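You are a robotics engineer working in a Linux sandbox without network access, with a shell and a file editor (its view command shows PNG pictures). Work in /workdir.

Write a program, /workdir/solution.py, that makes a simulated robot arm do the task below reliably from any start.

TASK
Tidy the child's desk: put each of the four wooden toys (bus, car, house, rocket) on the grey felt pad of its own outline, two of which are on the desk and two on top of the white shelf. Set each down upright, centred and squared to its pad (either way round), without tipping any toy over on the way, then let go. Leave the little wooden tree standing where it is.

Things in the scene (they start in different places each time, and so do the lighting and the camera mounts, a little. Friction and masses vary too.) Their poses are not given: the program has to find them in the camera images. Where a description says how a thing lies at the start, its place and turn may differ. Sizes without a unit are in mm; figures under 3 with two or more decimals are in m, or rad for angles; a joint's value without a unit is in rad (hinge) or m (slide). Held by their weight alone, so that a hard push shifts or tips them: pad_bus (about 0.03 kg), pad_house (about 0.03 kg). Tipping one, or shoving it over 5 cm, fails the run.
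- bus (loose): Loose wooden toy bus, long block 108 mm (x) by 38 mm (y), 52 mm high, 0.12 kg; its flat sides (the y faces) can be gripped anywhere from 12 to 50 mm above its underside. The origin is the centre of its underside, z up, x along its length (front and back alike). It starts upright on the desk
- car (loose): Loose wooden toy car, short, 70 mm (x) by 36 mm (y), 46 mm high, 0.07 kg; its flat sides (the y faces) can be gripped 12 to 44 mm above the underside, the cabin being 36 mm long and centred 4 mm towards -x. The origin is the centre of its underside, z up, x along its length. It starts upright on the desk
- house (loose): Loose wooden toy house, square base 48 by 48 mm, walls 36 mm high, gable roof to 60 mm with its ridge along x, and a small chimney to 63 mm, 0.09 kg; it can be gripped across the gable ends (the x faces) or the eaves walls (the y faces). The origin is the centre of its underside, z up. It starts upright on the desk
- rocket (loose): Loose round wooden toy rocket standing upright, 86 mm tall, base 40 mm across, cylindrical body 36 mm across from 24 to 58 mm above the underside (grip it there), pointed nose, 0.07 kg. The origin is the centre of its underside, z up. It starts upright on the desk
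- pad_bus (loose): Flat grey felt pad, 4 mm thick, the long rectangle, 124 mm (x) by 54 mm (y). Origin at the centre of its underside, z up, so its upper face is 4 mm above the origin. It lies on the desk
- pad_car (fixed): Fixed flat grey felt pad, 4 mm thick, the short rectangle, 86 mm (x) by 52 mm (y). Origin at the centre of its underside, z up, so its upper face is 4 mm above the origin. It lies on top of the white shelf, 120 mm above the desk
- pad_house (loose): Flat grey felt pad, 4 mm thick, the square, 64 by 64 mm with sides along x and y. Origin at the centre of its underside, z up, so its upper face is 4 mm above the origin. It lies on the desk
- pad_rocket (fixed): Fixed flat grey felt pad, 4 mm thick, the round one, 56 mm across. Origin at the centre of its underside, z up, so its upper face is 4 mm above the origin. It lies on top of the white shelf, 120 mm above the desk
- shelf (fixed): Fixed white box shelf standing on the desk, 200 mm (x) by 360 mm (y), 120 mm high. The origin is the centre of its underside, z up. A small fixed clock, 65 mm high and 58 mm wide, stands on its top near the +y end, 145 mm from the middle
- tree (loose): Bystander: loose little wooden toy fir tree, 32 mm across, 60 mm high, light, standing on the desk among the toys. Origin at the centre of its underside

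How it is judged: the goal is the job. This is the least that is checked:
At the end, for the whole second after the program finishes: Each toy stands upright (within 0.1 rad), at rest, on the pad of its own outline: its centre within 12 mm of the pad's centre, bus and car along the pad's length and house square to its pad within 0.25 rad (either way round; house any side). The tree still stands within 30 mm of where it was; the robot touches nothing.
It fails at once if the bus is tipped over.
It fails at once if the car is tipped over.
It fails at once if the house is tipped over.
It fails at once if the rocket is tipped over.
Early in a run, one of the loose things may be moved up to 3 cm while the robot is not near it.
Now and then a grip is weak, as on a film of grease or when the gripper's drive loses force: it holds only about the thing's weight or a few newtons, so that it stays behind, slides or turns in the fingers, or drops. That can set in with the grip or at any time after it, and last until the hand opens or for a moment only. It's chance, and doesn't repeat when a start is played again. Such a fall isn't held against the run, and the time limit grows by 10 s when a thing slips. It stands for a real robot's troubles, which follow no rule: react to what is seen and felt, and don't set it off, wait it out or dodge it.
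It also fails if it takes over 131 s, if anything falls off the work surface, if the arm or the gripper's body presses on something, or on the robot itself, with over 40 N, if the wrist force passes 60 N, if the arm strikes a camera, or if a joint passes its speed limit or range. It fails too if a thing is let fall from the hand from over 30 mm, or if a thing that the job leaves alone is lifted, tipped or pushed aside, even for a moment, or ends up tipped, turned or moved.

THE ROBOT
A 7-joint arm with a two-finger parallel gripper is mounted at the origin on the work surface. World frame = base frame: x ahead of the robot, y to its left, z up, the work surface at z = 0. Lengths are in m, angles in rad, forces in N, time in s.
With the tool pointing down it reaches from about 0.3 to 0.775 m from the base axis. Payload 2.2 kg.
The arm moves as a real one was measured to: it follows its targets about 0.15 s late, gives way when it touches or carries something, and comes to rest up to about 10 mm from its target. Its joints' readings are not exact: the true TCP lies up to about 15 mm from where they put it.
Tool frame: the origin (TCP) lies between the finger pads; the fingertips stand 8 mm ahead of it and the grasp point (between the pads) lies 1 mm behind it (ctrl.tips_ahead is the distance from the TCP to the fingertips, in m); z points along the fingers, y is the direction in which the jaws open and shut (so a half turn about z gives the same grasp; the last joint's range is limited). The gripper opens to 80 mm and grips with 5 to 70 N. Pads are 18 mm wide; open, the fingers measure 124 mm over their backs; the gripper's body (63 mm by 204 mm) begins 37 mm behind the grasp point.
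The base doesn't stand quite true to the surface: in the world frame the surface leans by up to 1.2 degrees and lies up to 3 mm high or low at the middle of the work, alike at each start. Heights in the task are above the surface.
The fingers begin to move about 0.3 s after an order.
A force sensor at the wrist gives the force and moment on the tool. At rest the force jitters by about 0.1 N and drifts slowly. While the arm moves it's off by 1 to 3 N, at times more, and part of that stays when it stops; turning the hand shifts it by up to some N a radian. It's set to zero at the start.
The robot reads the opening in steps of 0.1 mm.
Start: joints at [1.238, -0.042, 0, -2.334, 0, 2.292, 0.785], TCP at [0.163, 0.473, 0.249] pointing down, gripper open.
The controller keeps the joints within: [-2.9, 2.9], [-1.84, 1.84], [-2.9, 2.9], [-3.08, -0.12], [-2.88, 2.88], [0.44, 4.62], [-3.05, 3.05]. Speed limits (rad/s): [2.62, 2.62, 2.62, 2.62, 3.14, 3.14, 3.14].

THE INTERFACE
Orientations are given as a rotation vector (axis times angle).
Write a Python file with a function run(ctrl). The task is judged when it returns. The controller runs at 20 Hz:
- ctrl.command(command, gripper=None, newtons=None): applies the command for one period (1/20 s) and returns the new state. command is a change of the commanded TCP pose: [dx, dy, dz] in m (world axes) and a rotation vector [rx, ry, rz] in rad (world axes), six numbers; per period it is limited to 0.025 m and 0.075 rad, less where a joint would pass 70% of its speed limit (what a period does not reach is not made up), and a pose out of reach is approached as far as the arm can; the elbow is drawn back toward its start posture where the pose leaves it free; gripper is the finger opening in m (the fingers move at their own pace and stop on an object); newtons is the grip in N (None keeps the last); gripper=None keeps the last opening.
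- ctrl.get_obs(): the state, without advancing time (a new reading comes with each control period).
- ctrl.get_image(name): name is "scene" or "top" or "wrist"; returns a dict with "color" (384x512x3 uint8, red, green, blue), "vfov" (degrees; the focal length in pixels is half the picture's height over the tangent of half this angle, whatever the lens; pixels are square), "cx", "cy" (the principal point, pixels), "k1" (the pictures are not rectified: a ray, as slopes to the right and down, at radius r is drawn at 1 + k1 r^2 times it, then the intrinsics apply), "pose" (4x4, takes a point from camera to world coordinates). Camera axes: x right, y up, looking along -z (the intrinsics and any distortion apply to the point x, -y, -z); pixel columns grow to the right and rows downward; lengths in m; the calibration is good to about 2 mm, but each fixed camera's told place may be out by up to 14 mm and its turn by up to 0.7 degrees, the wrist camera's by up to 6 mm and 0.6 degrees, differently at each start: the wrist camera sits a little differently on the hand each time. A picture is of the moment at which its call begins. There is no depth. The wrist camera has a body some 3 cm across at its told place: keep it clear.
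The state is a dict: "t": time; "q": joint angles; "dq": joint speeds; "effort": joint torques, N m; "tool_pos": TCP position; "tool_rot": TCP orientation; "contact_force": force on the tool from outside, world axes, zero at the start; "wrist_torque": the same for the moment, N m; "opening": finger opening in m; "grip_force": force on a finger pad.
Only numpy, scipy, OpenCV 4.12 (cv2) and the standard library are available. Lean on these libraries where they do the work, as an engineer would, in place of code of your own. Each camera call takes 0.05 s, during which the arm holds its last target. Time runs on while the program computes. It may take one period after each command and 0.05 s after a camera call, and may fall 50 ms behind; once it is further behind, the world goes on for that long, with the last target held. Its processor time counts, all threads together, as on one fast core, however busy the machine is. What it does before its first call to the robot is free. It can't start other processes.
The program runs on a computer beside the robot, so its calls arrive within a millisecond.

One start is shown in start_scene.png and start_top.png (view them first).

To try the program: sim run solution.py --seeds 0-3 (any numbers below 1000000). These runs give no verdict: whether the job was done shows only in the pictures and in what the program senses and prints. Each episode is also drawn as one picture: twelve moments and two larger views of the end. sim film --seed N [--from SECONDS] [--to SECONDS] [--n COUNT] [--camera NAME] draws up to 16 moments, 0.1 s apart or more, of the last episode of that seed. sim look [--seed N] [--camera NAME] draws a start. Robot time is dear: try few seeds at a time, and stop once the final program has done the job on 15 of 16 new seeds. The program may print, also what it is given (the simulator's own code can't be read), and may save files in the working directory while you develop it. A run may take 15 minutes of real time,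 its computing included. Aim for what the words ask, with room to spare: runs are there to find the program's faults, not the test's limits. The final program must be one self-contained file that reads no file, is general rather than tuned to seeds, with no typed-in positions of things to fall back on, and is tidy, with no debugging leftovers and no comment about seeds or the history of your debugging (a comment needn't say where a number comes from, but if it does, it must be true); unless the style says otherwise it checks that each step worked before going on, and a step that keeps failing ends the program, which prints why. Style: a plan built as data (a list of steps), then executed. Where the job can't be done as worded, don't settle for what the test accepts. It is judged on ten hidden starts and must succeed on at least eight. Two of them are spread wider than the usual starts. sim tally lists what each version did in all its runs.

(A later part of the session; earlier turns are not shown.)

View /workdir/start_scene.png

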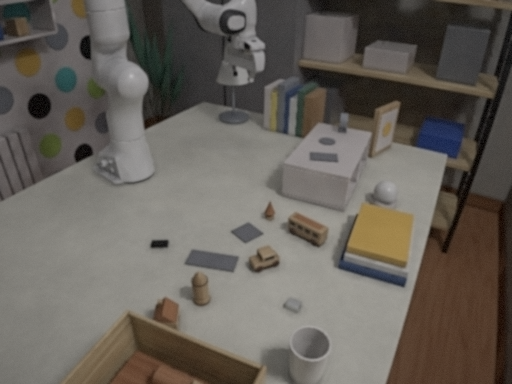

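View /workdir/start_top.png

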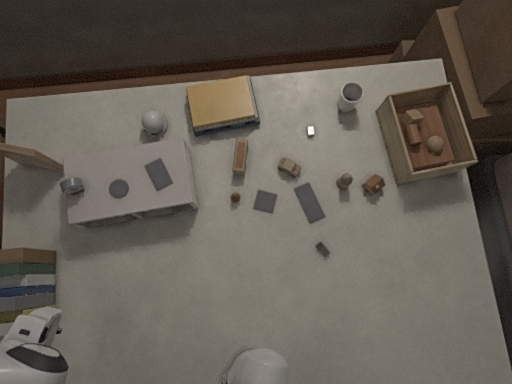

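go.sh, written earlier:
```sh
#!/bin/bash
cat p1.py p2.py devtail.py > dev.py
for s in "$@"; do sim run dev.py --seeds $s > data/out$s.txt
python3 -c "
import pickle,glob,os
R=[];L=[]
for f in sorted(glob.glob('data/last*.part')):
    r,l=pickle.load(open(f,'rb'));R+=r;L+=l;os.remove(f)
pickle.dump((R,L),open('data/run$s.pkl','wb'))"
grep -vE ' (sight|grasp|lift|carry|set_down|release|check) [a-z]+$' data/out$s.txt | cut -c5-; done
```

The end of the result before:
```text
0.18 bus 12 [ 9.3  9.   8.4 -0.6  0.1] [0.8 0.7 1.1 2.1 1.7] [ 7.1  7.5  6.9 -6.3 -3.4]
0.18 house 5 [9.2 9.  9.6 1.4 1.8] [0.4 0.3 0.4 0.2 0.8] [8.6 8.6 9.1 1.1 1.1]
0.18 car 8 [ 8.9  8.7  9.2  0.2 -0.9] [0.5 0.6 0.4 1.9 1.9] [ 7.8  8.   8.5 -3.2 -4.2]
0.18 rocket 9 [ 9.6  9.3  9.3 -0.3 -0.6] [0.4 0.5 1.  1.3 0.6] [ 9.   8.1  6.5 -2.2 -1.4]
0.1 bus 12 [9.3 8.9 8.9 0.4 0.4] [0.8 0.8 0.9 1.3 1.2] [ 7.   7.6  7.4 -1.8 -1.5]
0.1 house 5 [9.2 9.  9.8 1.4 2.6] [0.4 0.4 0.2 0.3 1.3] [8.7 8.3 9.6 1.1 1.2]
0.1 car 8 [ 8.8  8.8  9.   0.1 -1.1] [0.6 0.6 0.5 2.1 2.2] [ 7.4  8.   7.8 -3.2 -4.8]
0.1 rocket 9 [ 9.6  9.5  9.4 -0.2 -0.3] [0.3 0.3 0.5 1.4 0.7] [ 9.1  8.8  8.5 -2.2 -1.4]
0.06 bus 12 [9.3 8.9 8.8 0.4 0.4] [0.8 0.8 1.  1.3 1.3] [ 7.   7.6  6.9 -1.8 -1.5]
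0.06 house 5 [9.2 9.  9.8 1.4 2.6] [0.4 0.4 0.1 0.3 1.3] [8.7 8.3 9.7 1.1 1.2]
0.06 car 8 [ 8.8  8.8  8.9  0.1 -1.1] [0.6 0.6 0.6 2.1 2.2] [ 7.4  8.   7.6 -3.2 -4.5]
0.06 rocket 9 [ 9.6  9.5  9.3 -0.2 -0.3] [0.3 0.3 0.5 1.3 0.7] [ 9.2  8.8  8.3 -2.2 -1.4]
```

```bash
cd /workdir && cat go.sh && wc -l src.py && sed -n 1,520p src.py
```

```bash
cd /workdir && sed -n 520,900p src.py
```

```bash
cd /workdir && sed -n 900,1400p src.py; cat devtail.py
```

```text
#!/bin/bash
cat src.py devtail.py > dev.py; grep -vE "(^|[ :])log\(|# dev$" src.py > solution.py
for s in "$@"; do sim run dev.py --seeds $s > data/out$s.txt
python3 -c "
import pickle,glob,os
R=[];L=[]
for f in sorted(glob.glob('data/last*.part')):
    r,l=pickle.load(open(f,'rb'));R+=r;L+=l;os.remove(f)
pickle.dump((R,L),open('data/run$s.pkl','wb'))"
grep -E "${PAT:-seed|peaks|failed|stands|All four|Stopping|Error|File|hold|worst|merits|again|in hand}" data/out$s.txt | sed "s,^ *,,"; done
1373 src.py
"""Tidy the desk: stand each wooden toy on the felt pad of its own outline.

The top camera finds everything roughly. The wrist camera, calibrated on the fingertips, then
fits outline models to each thing from close by. Grasps are chosen for clearance, the toy is
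watched while it is carried, set down by touch and looked at again afterwards.

Poses are 4x4 matrices and lengths are in metres, except where a line says mm.
"""
import copy
import itertools
from collections import Counter, namedtuple
from contextlib import suppress
from dataclasses import dataclass
from functools import lru_cache
from operator import itemgetter

import cv2
import numpy as np
from scipy import ndimage
from scipy.optimize import least_squares
from scipy.spatial import ConvexHull
from scipy.spatial.transform import Rotation

cv2.setNumThreads(1)
inv, norm, first, PI = np.linalg.inv, np.linalg.norm, itemgetter(0), np.pi


class StepFailed(Exception):
    """A step's check did not hold; the message says why."""


class Lost(StepFailed):
    """A toy is not seen standing anywhere."""


class Bumped(StepFailed):
    """The hand met something unexpected."""


# ---------------------------------------------------------------- geometry

def frame(position=(0, 0, 0), rotvec=(0, 0, 0)):
    pose = np.eye(4)
    pose[:3, :3] = cv2.Rodrigues(np.array(rotvec, float))[0]
    pose[:3, 3] = position
    return pose


def turn(x=0.0, y=0.0, z=0.0):
    return frame(rotvec=(x, y, z))


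def shift(x=0.0, y=0.0, z=0.0):
    return frame((x, y, z))


def apply(pose, points):
    return np.asarray(points) @ pose[:3, :3].T + pose[:3, 3]


def difference(to, start):
    """Translation and rotation vector, in world axes, from one pose to another."""
    return np.r_[to[:3, 3] - start[:3, 3], cv2.Rodrigues(to[:3, :3] @ start[:3, :3].T)[0].ravel()]


def moved(pose, change):
    """The pose after a change as difference() gives it."""
    return frame(pose[:3, 3] + change[:3], change[3:]) @ shift(*-pose[:3, 3]) @ pose


def heading(pose):
    return np.arctan2(pose[1, 0], pose[0, 0])


def bearing(pose):
    return np.arctan2(pose[1, 3], pose[0, 3])


def levelled(pose):
    return frame(pose[:3, 3], (0, 0, heading(pose)))


def wrap(angle, period=2 * PI):
    return (angle + period / 2) % period - period / 2


def block(*levels, at=(0, 0)):
    """Corners of a convex solid from its rectangular sections (length, width, height), in mm."""
    return np.array([(at[0] + i * length / 2, at[1] + j * width / 2, z)
                     for length, width, z in levels for i in (-1, 1) for j in (-1, 1)]) / 1000


def rounded(length, width, bottom, top, edge, at=(0, 0)):
    """Corners of a box with its edges taken off, in mm."""
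    short, narrow = length - 2 * edge, width - 2 * edge
    sides = [(*section, z) for z in (bottom + edge, top - edge) for section in ((length, narrow), (short, width))]
    return block((short, narrow, bottom), *sides, (short, narrow, top), at=at)


def turned(*levels, sides=20):
    """Corners of a convex solid from its round sections (diameter, height), in mm."""
    angles = np.linspace(0, 2 * PI, sides, endpoint=False)
    return np.array([(d / 2 * np.cos(a), d / 2 * np.sin(a), z) for d, z in levels for a in angles]) / 1000


# ---------------------------------------------------------------- what the things look like

@dataclass
class Shape:
    parts: list       # convex solids that together give the outline
    feature: str      # the picture feature in which that outline shows
    period: float     # the turn after which it looks the same; 0 if it is round
    twin: float = 0   # a smaller turn after which it looks nearly the same

    def __post_init__(self):
        self.corners = np.vstack(self.parts)
        self.low, self.height = self.corners[:, 2].min(), self.corners[:, 2].max()
        self.radius = norm(self.corners[:, :2], axis=1).max()

    def turns(self):
        """Headings to try, close enough that the far corner moves about 8 mm between them."""
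        return np.arange(0, self.period, 0.008 / self.radius) if self.period else [0.0]

    def small_turns(self):
        return [-0.15, 0.0, 0.15] if self.period else [0.0]


SHELF_HEIGHT, PAD_HEIGHT = 0.120, 0.004
SHAPES = {
    "bus": Shape([rounded(108.6, 38, 7, 50, 3), block((104.5, 29.5, 0), (104.5, 29.5, 10))], "wood", PI),
    "car": Shape([rounded(70, 36, 7, 24.4, 1.7), block((64.5, 30, 0), (64.5, 30, 10)),
                  block((56, 37, 4), (56, 37, 12)), rounded(33, 35, 20, 46, 2, at=(-4, 0))], "wood", 2 * PI, PI),
    "house": Shape([block((48, 48, 0), (48, 48, 35.3), (48, 0, 60))], "wood", PI, PI / 2),
    "rocket": Shape([turned((40.8, 0), (40.8, 6), (35.8, 13.5)),
                     turned((35.8, 13.5), (35.8, 60), (18.6, 73.5), (0, 86))], "wood", 0),
    "tree": Shape([turned((26, 0), (26, 5)), turned((31, 17), (0, 60))], "wood", 0),
    "pad_bus": Shape([block((124, 54, 0), (124, 54, 4))], "dark", PI),
    "pad_house": Shape([block((64, 64, 0), (64, 64, 4))], "dark", PI / 2),
    "pad_car": Shape([block((86, 52, 0), (86, 52, 4))], "dark", PI),
    "pad_rocket": Shape([turned((56, 0), (56, 4))], "dark", 0),
    "shelf": Shape([block((200, 360, 120))], "colour", PI),
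}
TOYS = ("bus", "house", "car", "rocket")
WOODEN = TOYS + ("tree",)
SHELF_BOX = block((200, 360, 0), (200, 360, 120))
CLOCK = block((44, 62, 120), (44, 62, 168), (44, 30, 186), at=(0, 145))

# The dark fingertip's outline as the wrist camera sees it: tool x, outward from the pad, tool z.
FINGERTIP = np.array([(6.5, 8, 7.2), (6.5, 0, 7.2), (2.2, 0, 8.5), (1.7, 0, 5.3), (-2.6, 0, 8.1),
                      (-6.1, 0, 7.7), (-8.5, 0, 5.3), (-9, 0, 2.1), (-6.4, 0, -2.4),
                      (-8.8, 0, -2.7), (-9, 0, -8.7), (-9, 7, -8.7)]) / 1000


def solids(poses, names):
    """(corners, pose) of convex solids around the named things, and the clock with the shelf."""
    for name in names:
        if name == "shelf":
            yield SHELF_BOX, poses[name]
            yield CLOCK, poses[name]
        else:
            yield SHAPES[name].corners, poses[name]


def finger_parts(opening):
    """Convex solids around both fingers, in the tool frame."""
    parts = []
    for side in (-1, 1):
        def section(width, inner, outer, z):
            return block((width, outer - inner, z), at=(0, side * (opening * 500 + (inner + outer) / 2)))
        parts += [np.vstack([section(18, 0, 11, 8), section(19, 0, 15, -10)]),
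                  np.vstack([section(19, 5, 15, -10), section(22, 8, 26, -38)])]
    return parts


# ---------------------------------------------------------------- vision

EDGE_FLOOR = {"wood": 0.08, "dark": 0.04, "felt": 0.015, "colour": 0.015}   # weakest step taken for an edge
SEARCH_FLOOR = {"wood": 0.075, "dark": 0.02, "colour": 0.0075}   # slope that counts as half an edge
# A pad's shadow is as dark as the pad, so its edge is the innermost clear step in colour;
# a toy's face may be pale with sheen, so its edge is the outermost clear step in warmth.
CLEAR_STEP = {"felt": 0.07, "wood": 0.1}
WOOD_INSET = 0.3    # pixels that blur takes off a wooden outline


class View:
    """One picture with its camera model and the features in which things show."""

    def __init__(self, shot):
        self.pose = np.array(shot["pose"], float)
        self.size = shot["color"].shape[:2]
        self.focal = self.size[0] / 2 / np.tan(np.radians(shot["vfov"]) / 2)
        self.centre, self.k1 = np.array([shot["cx"], shot["cy"]]), shot["k1"]
        red, green, blue = cv2.split(cv2.log(
            cv2.GaussianBlur(shot["color"].astype(np.float32), (0, 0), 0.7) + 6))
        warmth, light = red - blue, (red + green + blue) / 3
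        sample = warmth[::6, ::6]
        neutral = sample[abs(sample) < 0.25]
        warmth -= np.median(neutral) if neutral.size else 0
        colour = cv2.merge([light, 2 * warmth, 2 * (red + blue) - 4 * green])
        self.features = {"wood": np.clip(warmth / 0.3, 0, 1.1), "dark": -light, "felt": colour, "colour": colour}
        self.visible = np.zeros(self.size, np.uint8)
        self.visible[3:-3, 3:-3] = 1

    def project(self, points):
        local = (np.asarray(points) - self.pose[:3, 3]) @ self.pose[:3, :3]
        slope = local[..., :2] * (1, -1) / np.maximum(-local[..., 2:], 0.01)
        square = np.minimum((slope ** 2).sum(-1, keepdims=True), 1.5)
        return self.centre + self.focal * slope * (1 + self.k1 * square)

    def on_level(self, pixel, z):
        """The point at height z that a pixel shows."""
        intrinsics = np.array([[self.focal, 0, self.centre[0]], [0, self.focal, self.centre[1]], [0, 0, 1]])
        right, down = cv2.undistortPoints(np.array([[pixel]], float), intrinsics,
                                          np.array([self.k1, 0, 0, 0])).ravel()
        ray = self.pose[:3, :3] @ (right, -down, -1)
        return self.pose[:3, 3] + ray * (z - self.pose[2, 3]) / ray[2]

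    def lookup(self, image, pixels):
        """Nearest values of an image; 0 outside it."""
        column, row = np.rint(pixels).astype(int).T
        inside = (row >= 0) & (row < self.size[0]) & (column >= 0) & (column < self.size[1])
        return image[row * inside, column * inside] * inside

    def silhouette(self, parts, pose, grow=0):
        mask = np.zeros(self.size, np.uint8)
        for part in parts:
            hull = cv2.convexHull(np.rint(self.project(apply(pose, part))).astype(np.int32))
            cv2.fillConvexPoly(mask, hull, 1)
            cv2.polylines(mask, [hull], True, 1, 2 * grow + 1)
        return mask

    def hide(self, parts, pose, grow=4):
        """Ignore from now on the pixels that these solids cover."""
        self.visible = self.visible & (1 - self.silhouette(parts, pose, grow))

    def usable(self, feature):
        if feature == "wood":
            return self.visible
        return self.visible & (cv2.dilate(self.features["wood"], np.ones((5, 5))) < 0.6)

    def grain(self):
        """Fine detail such as wood grain, which hardly changes with the light."""
        colour = self.features["colour"][..., :2].copy()
        return np.tanh((cv2.GaussianBlur(colour, (0, 0), 1) - cv2.GaussianBlur(colour, (0, 0), 3)) / 0.02)

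    def shows(self, shape, pose):
        """The share of a thing's corners that lie in the visible part of the picture."""
        return self.lookup(self.visible, self.project(apply(pose, shape.corners))).mean()


def sample(image, pixels):
    pixels = pixels.astype(np.float32)
    return cv2.remap(image, pixels[..., 0], pixels[..., 1], cv2.INTER_LINEAR, borderMode=cv2.BORDER_REPLICATE)


def edge_field(image, floor=0.0):
    """Edge directions as two channels. A colour image's edges count whichever side is lighter."""
    gradient = (cv2.Sobel(image, -1, 1, 0) + 1j * cv2.Sobel(image, -1, 0, 1)) / 8
    if image.ndim == 3:
        gradient, floor = (gradient ** 2).sum(2), floor ** 2
    if floor:
        gradient /= abs(gradient) + floor
    return cv2.merge([gradient.real.astype(np.float32), gradient.imag.astype(np.float32)])


def search(view, shape, pose, reach, turns, cell=0.002):
    """Slide and turn a thing's outline over the picture, within reach (x, y) of a pose."""
    eye, level = view.pose[:3, 3], pose[2, 3] + (shape.low + shape.height) / 2

    def flatten(points):
        return (eye + (points - eye) * (level - eye[2]) / (points[:, 2:] - eye[2]))[:, :2]

    middle = flatten(apply(pose, [(0, 0, level - pose[2, 3])]))[0]
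    trials = [pose @ turn(z=angle) for angle in turns]
    drawn = [[(flatten(apply(trial, part)) - middle) / cell for part in shape.parts] for trial in trials]
    half = np.ceil(abs(np.vstack([np.vstack(parts) for parts in drawn])).max(0)).astype(int) + 4
    slack = np.ceil(np.broadcast_to(reach, 2) / cell).astype(int)
    x, y = np.meshgrid(*[middle[i] + cell * np.arange(-n, n + 1) for i, n in enumerate(half + slack)])
    pixels = view.project(np.dstack([x, y, np.full_like(x, level)]))
    patch = cv2.GaussianBlur(sample(view.features[shape.feature], pixels), (0, 0), 0.8)
    field = edge_field(patch, SEARCH_FLOOR[shape.feature])
    field *= sample(view.usable(shape.feature), pixels)[..., None]
    matches = []
    for trial, parts in zip(trials, drawn):
        stencil = np.zeros(2 * half[::-1] + 1, np.uint8)
        for part in parts:
            cv2.fillConvexPoly(stencil, cv2.convexHull(np.rint((part + half) * 16).astype(np.int32)), 1, shift=4)
        stencil = cv2.GaussianBlur(stencil.astype(np.float32), (0, 0), 0.8)
        stencil = edge_field(stencil[..., None].repeat(2, 2) if patch.ndim == 3 else stencil)
        _, best, _, where = cv2.minMaxLoc(cv2.matchTemplate(field, stencil, cv2.TM_CCORR))
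        matches.append((best / norm(stencil, axis=2).sum(), shift(*(where - slack) * cell) @ trial))
    return max(matches, key=first)


def along(points, pixels, step):
    """Evenly spaced points on a projected polyline, with its right-hand normals in the picture."""
    sides = np.diff(pixels, axis=0)
    lengths = norm(sides, axis=1) + 1e-9
    ends = np.r_[0, np.cumsum(lengths)]
    stations = np.arange(step / 2, ends[-1], step)
    side = np.searchsorted(ends, stations) - 1
    share = ((stations - ends[side]) / lengths[side])[:, None]
    return (points[side] + share * (points[side + 1] - points[side]),
            sides[side, ::-1] * (1, -1) / lengths[side, None])


def outline(view, parts, pose):
    """Model points on a thing's outline in the picture, and the outward normals there."""
    rims = []
    for part in parts:
        pixels = view.project(apply(pose, part)).astype(np.float32)
        order = cv2.convexHull(pixels, returnPoints=False).ravel()
        order = np.r_[order, order[0]]
        rims.append((part[order], pixels[order]))
    step = max(2.5, sum(cv2.arcLength(pixels, False) for _, pixels in rims) / 180)
    points, normals = map(np.vstack, zip(*[along(*rim, step) for rim in rims]))
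    outer = [all(cv2.pointPolygonTest(pixels, tuple(pixel), False) < 0 for _, pixels in rims)
             for pixel in view.project(apply(pose, points)) + normals]
    return points[outer], normals[outer]


def find_edges(view, feature, pixels, normals, window):
    """For each pixel, the offset along its normal to the edge, and the step there."""
    image = view.features[feature]
    offsets = np.arange(-window - 1.5, window + 1.6, 0.5)
    lines = pixels[:, None] + normals[:, None] * offsets[:, None]
    sideways = normals[:, None, ::-1] * (1, -1)
    profile = sum(sample(image, lines + k * sideways) for k in (-1.5, 0, 1.5)) / 3
    steps = profile[:, :-4] - profile[:, 4:]
    steps, offsets = norm(steps, axis=2) if image.ndim == 3 else steps, offsets[2:-2]
    peak = 1 + (steps * np.exp(-0.5 * (offsets / window) ** 2))[:, 1:-1].argmax(1)
    if feature in CLEAR_STEP:
        inner = steps[:, 1:-1]
        crests = (inner > CLEAR_STEP[feature]) & (inner >= np.maximum(steps[:, :-2], steps[:, 2:]))
        chosen = crests.argmax(1) + 1 if feature == "felt" else inner.shape[1] - crests[:, ::-1].argmax(1)
        peak = np.where(crests.any(1), chosen, peak)
    before, at, after = (steps[np.arange(len(peak)), peak + k] for k in (-1, 0, 1))
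    vertex = (before - after) / np.minimum(before - 2 * at + after, -1e-6) / 2
    return offsets[peak] + np.clip(vertex, -1, 1) / 2, at


def fit(view, feature, trace, pose, spread, windows):
    """Refine a pose so that the points from trace(pose) fall on edges in the picture.

    spread is how far the pose may be off along and about its own axes. Returns the share of the
    visible points that found their edge, and the pose.
    """
    spread, change, usable = np.array(spread), np.zeros(6), view.usable(feature)

    def posed(change):
        return pose @ frame(change[:3] * spread[:3], change[3:] * spread[3:])

    for window in windows:
        points, normals = trace(posed(change))
        pixels = view.project(apply(posed(change), points))
        seen = view.lookup(usable, pixels) > 0
        if seen.sum() < 10:
            return 0.0, pose
        points, normals, pixels = points[seen], normals[seen], pixels[seen]
        offsets, steps = find_edges(view, feature, pixels, normals, window)
        found = steps > EDGE_FLOOR[feature]
        if found.sum() < 8:
            return 0.0, pose
        edges = pixels + normals * (offsets + WOOD_INSET * (feature == "wood"))[:, None]

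        def misfit(change):
            return ((view.project(apply(posed(change), points)) - edges) * normals).sum(1)[found]

        def residuals(change):
            scaled = misfit(change) / (window / 3)
            robust = np.sign(scaled) * np.sqrt(np.log1p(scaled ** 2))
            return np.r_[robust * np.sqrt(60 / len(robust)), change]

        change = least_squares(residuals, change, max_nfev=5).x
    tolerance = 1 + 0.0004 * view.focal / norm(pose[:3, 3] - view.pose[:3, 3])
    return (abs(misfit(change)) < tolerance).sum() / len(points), posed(change)


def fit_shape(view, shape, pose, spread, windows=(8, 4, 3)):
    def trace(at):
        return outline(view, shape.parts, at)

    quality, pose = fit(view, shape.feature, trace, pose, spread, windows)
    if shape.feature == "dark" and quality:
        shadow = 0.004 * view.focal / norm(pose[:3, 3] - view.pose[:3, 3])
        return fit(view, "felt", trace, pose, spread, (max(3, round(shadow)), 3))
    return quality, pose


def locate(view, shape, pose, reach, turns=(0.0,), height_spread=0.002):
    """Find a standing thing near a pose. Returns how well its outline fits, and where."""
    _, pose = search(view, shape, pose, reach, turns)
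    spread = (0.02, 0.02, height_spread, 0.008, 0.008, 0.2 if shape.period else 0)
    twins = (0, shape.twin) if shape.twin else (0,)
    return max((fit_shape(view, shape, pose @ turn(z=angle), spread) for angle in twins), key=first)


def wooden_spots(view):
    """Middles and half-widths of the toy-sized patches of wood colour within the arm's reach."""
    wood = (view.features["wood"] > 0.5).astype(np.uint8) & view.visible
    per_metre = view.focal / view.pose[2, 3]
    large = cv2.distanceTransform(wood, cv2.DIST_L2, 3) > 0.048 * per_metre
    wood[cv2.distanceTransform(1 - large.astype(np.uint8), cv2.DIST_L2, 3) < 0.052 * per_metre] = 0
    wood = cv2.morphologyEx(wood, cv2.MORPH_OPEN, np.ones((int(0.012 * per_metre),) * 2, np.uint8))
    spots = []
    for left, top, width, height, area in cv2.connectedComponentsWithStats(wood)[2][1:]:
        middle = view.on_level((left + width / 2, top + height / 2), 0.03)
        if 0.25 < norm(middle[:2]) < 0.82 and area > (0.02 * per_metre) ** 2:
            spots.append((middle, max(width, height) / 2 / per_metre))
    return spots


def slant(view, point):
    """The tangent of the angle from straight down under which a point is seen."""
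    sight = point - view.pose[:3, 3]
    return norm(sight[:2]) / -sight[2]


Sighting = namedtuple("Sighting", "merit pose distance")


def rated(view, shape, quality, pose):
    """A sighting is best if the outline is whole, fits well and is seen from close above."""
    distance = view.pose[2, 3] - pose[2, 3] - shape.low
    merit = quality * view.shows(shape, pose) - 0.25 * slant(view, pose[:3, 3]) + 0.5 * (0.55 - distance)
    return Sighting(merit, pose, distance)


def guess_wooden(views):
    """Sightings of each wooden thing at each patch of wood colour, taken in the view most above it."""
    spots = [(view, *spot) for view in views for spot in wooden_spots(view)]
    guesses, explained = {name: [] for name in WOODEN}, []
    for view, middle, half_width in sorted(spots, key=lambda spot: slant(*spot[:2])):
        if any(norm(middle - done) < 0.022 and half_width < 1.3 * size for done, size in explained):
            continue
        for name in WOODEN:
            shape = SHAPES[name]
            if half_width > 0.6 * shape.radius:
                reach = max(half_width - 0.01, 0.01)
                quality, pose = locate(view, shape, shift(*middle[:2]), reach, shape.turns())
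                guesses[name].append(rated(view, shape, quality, pose))
                if quality * view.shows(shape, pose) > 0.8:
                    explained.append((middle, half_width))
    return guesses


def assign_wooden(guesses):
    """The best sighting of each wooden thing such that no two overlap; none at all if there is no such."""
    def overlaps(name, pose, other):
        plan = cv2.convexHull(apply(pose, SHAPES[name].corners)[:, :2].astype(np.float32))
        return norm(pose[:2, 3] - other[:2, 3]) < 0.03 or cv2.pointPolygonTest(plan, tuple(other[:2, 3]), False) > 0

    shortlists = [sorted(guesses[name], key=first, reverse=True)[:4] for name in WOODEN]
    for choice in sorted(itertools.product(*shortlists), key=lambda choice: -sum(map(first, choice))):
        found = dict(zip(WOODEN, choice))
        if not any(overlaps(a, found[a].pose, found[b].pose) for a, b in itertools.permutations(WOODEN, 2)):
            return found
    return {}


def find_pad(views, name, middle, reach):
    """The best sighting of a pad near middle(view), which is then hidden in the views."""
    shape, sightings = SHAPES[name], []
    for view in views:
        _, pose = search(view, shape, shift(*middle(view)), reach, shape.turns(), 0.003)
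        sightings.append(rated(view, shape, *locate(view, shape, pose, 0.006)))
    best = max(sightings, key=first)
    for view in views:
        view.hide(shape.parts, best.pose)
    return best


def find_on_desk(views, shelf, guesses):
    """Add to the guesses what these views show on the desk, and return the best sighting of each thing."""
    views = [copy.copy(view) for view in views]
    for view in views:
        view.hide([SHELF_BOX], shelf, 0)
    for name, sightings in guess_wooden(views).items():
        guesses[name] += sightings
    found = assign_wooden(guesses)
    for name in ("pad_bus", "pad_house"):
        guesses[name].append(find_pad(views, name, lambda view: view.pose[:2, 3], (0.25, 0.28)))
        found[name] = max(guesses[name], key=first)
    return found


def register(view, poses):
    """Move a fixed camera so that it sees the things where the wrist camera found them."""
    offsets = [search(view, SHAPES[name], poses[name], 0.04, (0.0,), 0.003)[1][:2, 3] - poses[name][:2, 3]
               for name in TOYS + ("pad_bus",)]
    view.pose[:2, 3] -= np.median(offsets, axis=0)


def bare_desk(view):
    """Pixels that show neither a coloured thing nor a pale one with an outline."""
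    per_metre = view.focal / view.pose[2, 3]

    def disc(diameter):
        return cv2.getStructuringElement(cv2.MORPH_ELLIPSE, (int(diameter * per_metre) | 1,) * 2)

    light, *tint = cv2.split(cv2.GaussianBlur(view.features["colour"], (0, 0), 1))
    coloured = np.hypot(*[part - np.median(part[120:280:4, 150:360:4]) for part in tint]) > 0.35
    coloured = cv2.morphologyEx(coloured.astype(np.uint8), cv2.MORPH_OPEN, disc(0.01))
    coloured = cv2.morphologyEx(coloured, cv2.MORPH_CLOSE, disc(0.02))
    large = cv2.distanceTransform(coloured, cv2.DIST_L2, 3) > 0.04 * per_metre
    in_its_shade = cv2.distanceTransform(1 - large.astype(np.uint8), cv2.DIST_L2, 3) < 0.13 * per_metre
    outlined = np.hypot(cv2.Sobel(light, -1, 1, 0), cv2.Sobel(light, -1, 0, 1)) / 8 > 0.018
    outlined = cv2.morphologyEx(outlined.astype(np.uint8), cv2.MORPH_CLOSE, disc(0.05))
    return (1 - (coloured | outlined & ~in_its_shade)) & view.visible


class Clutter:
    """Whatever else stands on the desk: the space through which no camera sees bare desk."""
    CELL, CELLS = 0.007, (100, 190, 36)

    def __init__(self, from_above, from_aside, poses):
        self.origin = np.array([0.2, -0.7, 0.0])
        empty = [(from_aside, bare_desk(from_aside))]
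        for view in from_above:
            known = [view.silhouette([solid], pose, int(0.008 * view.focal / view.pose[2, 3]))
```

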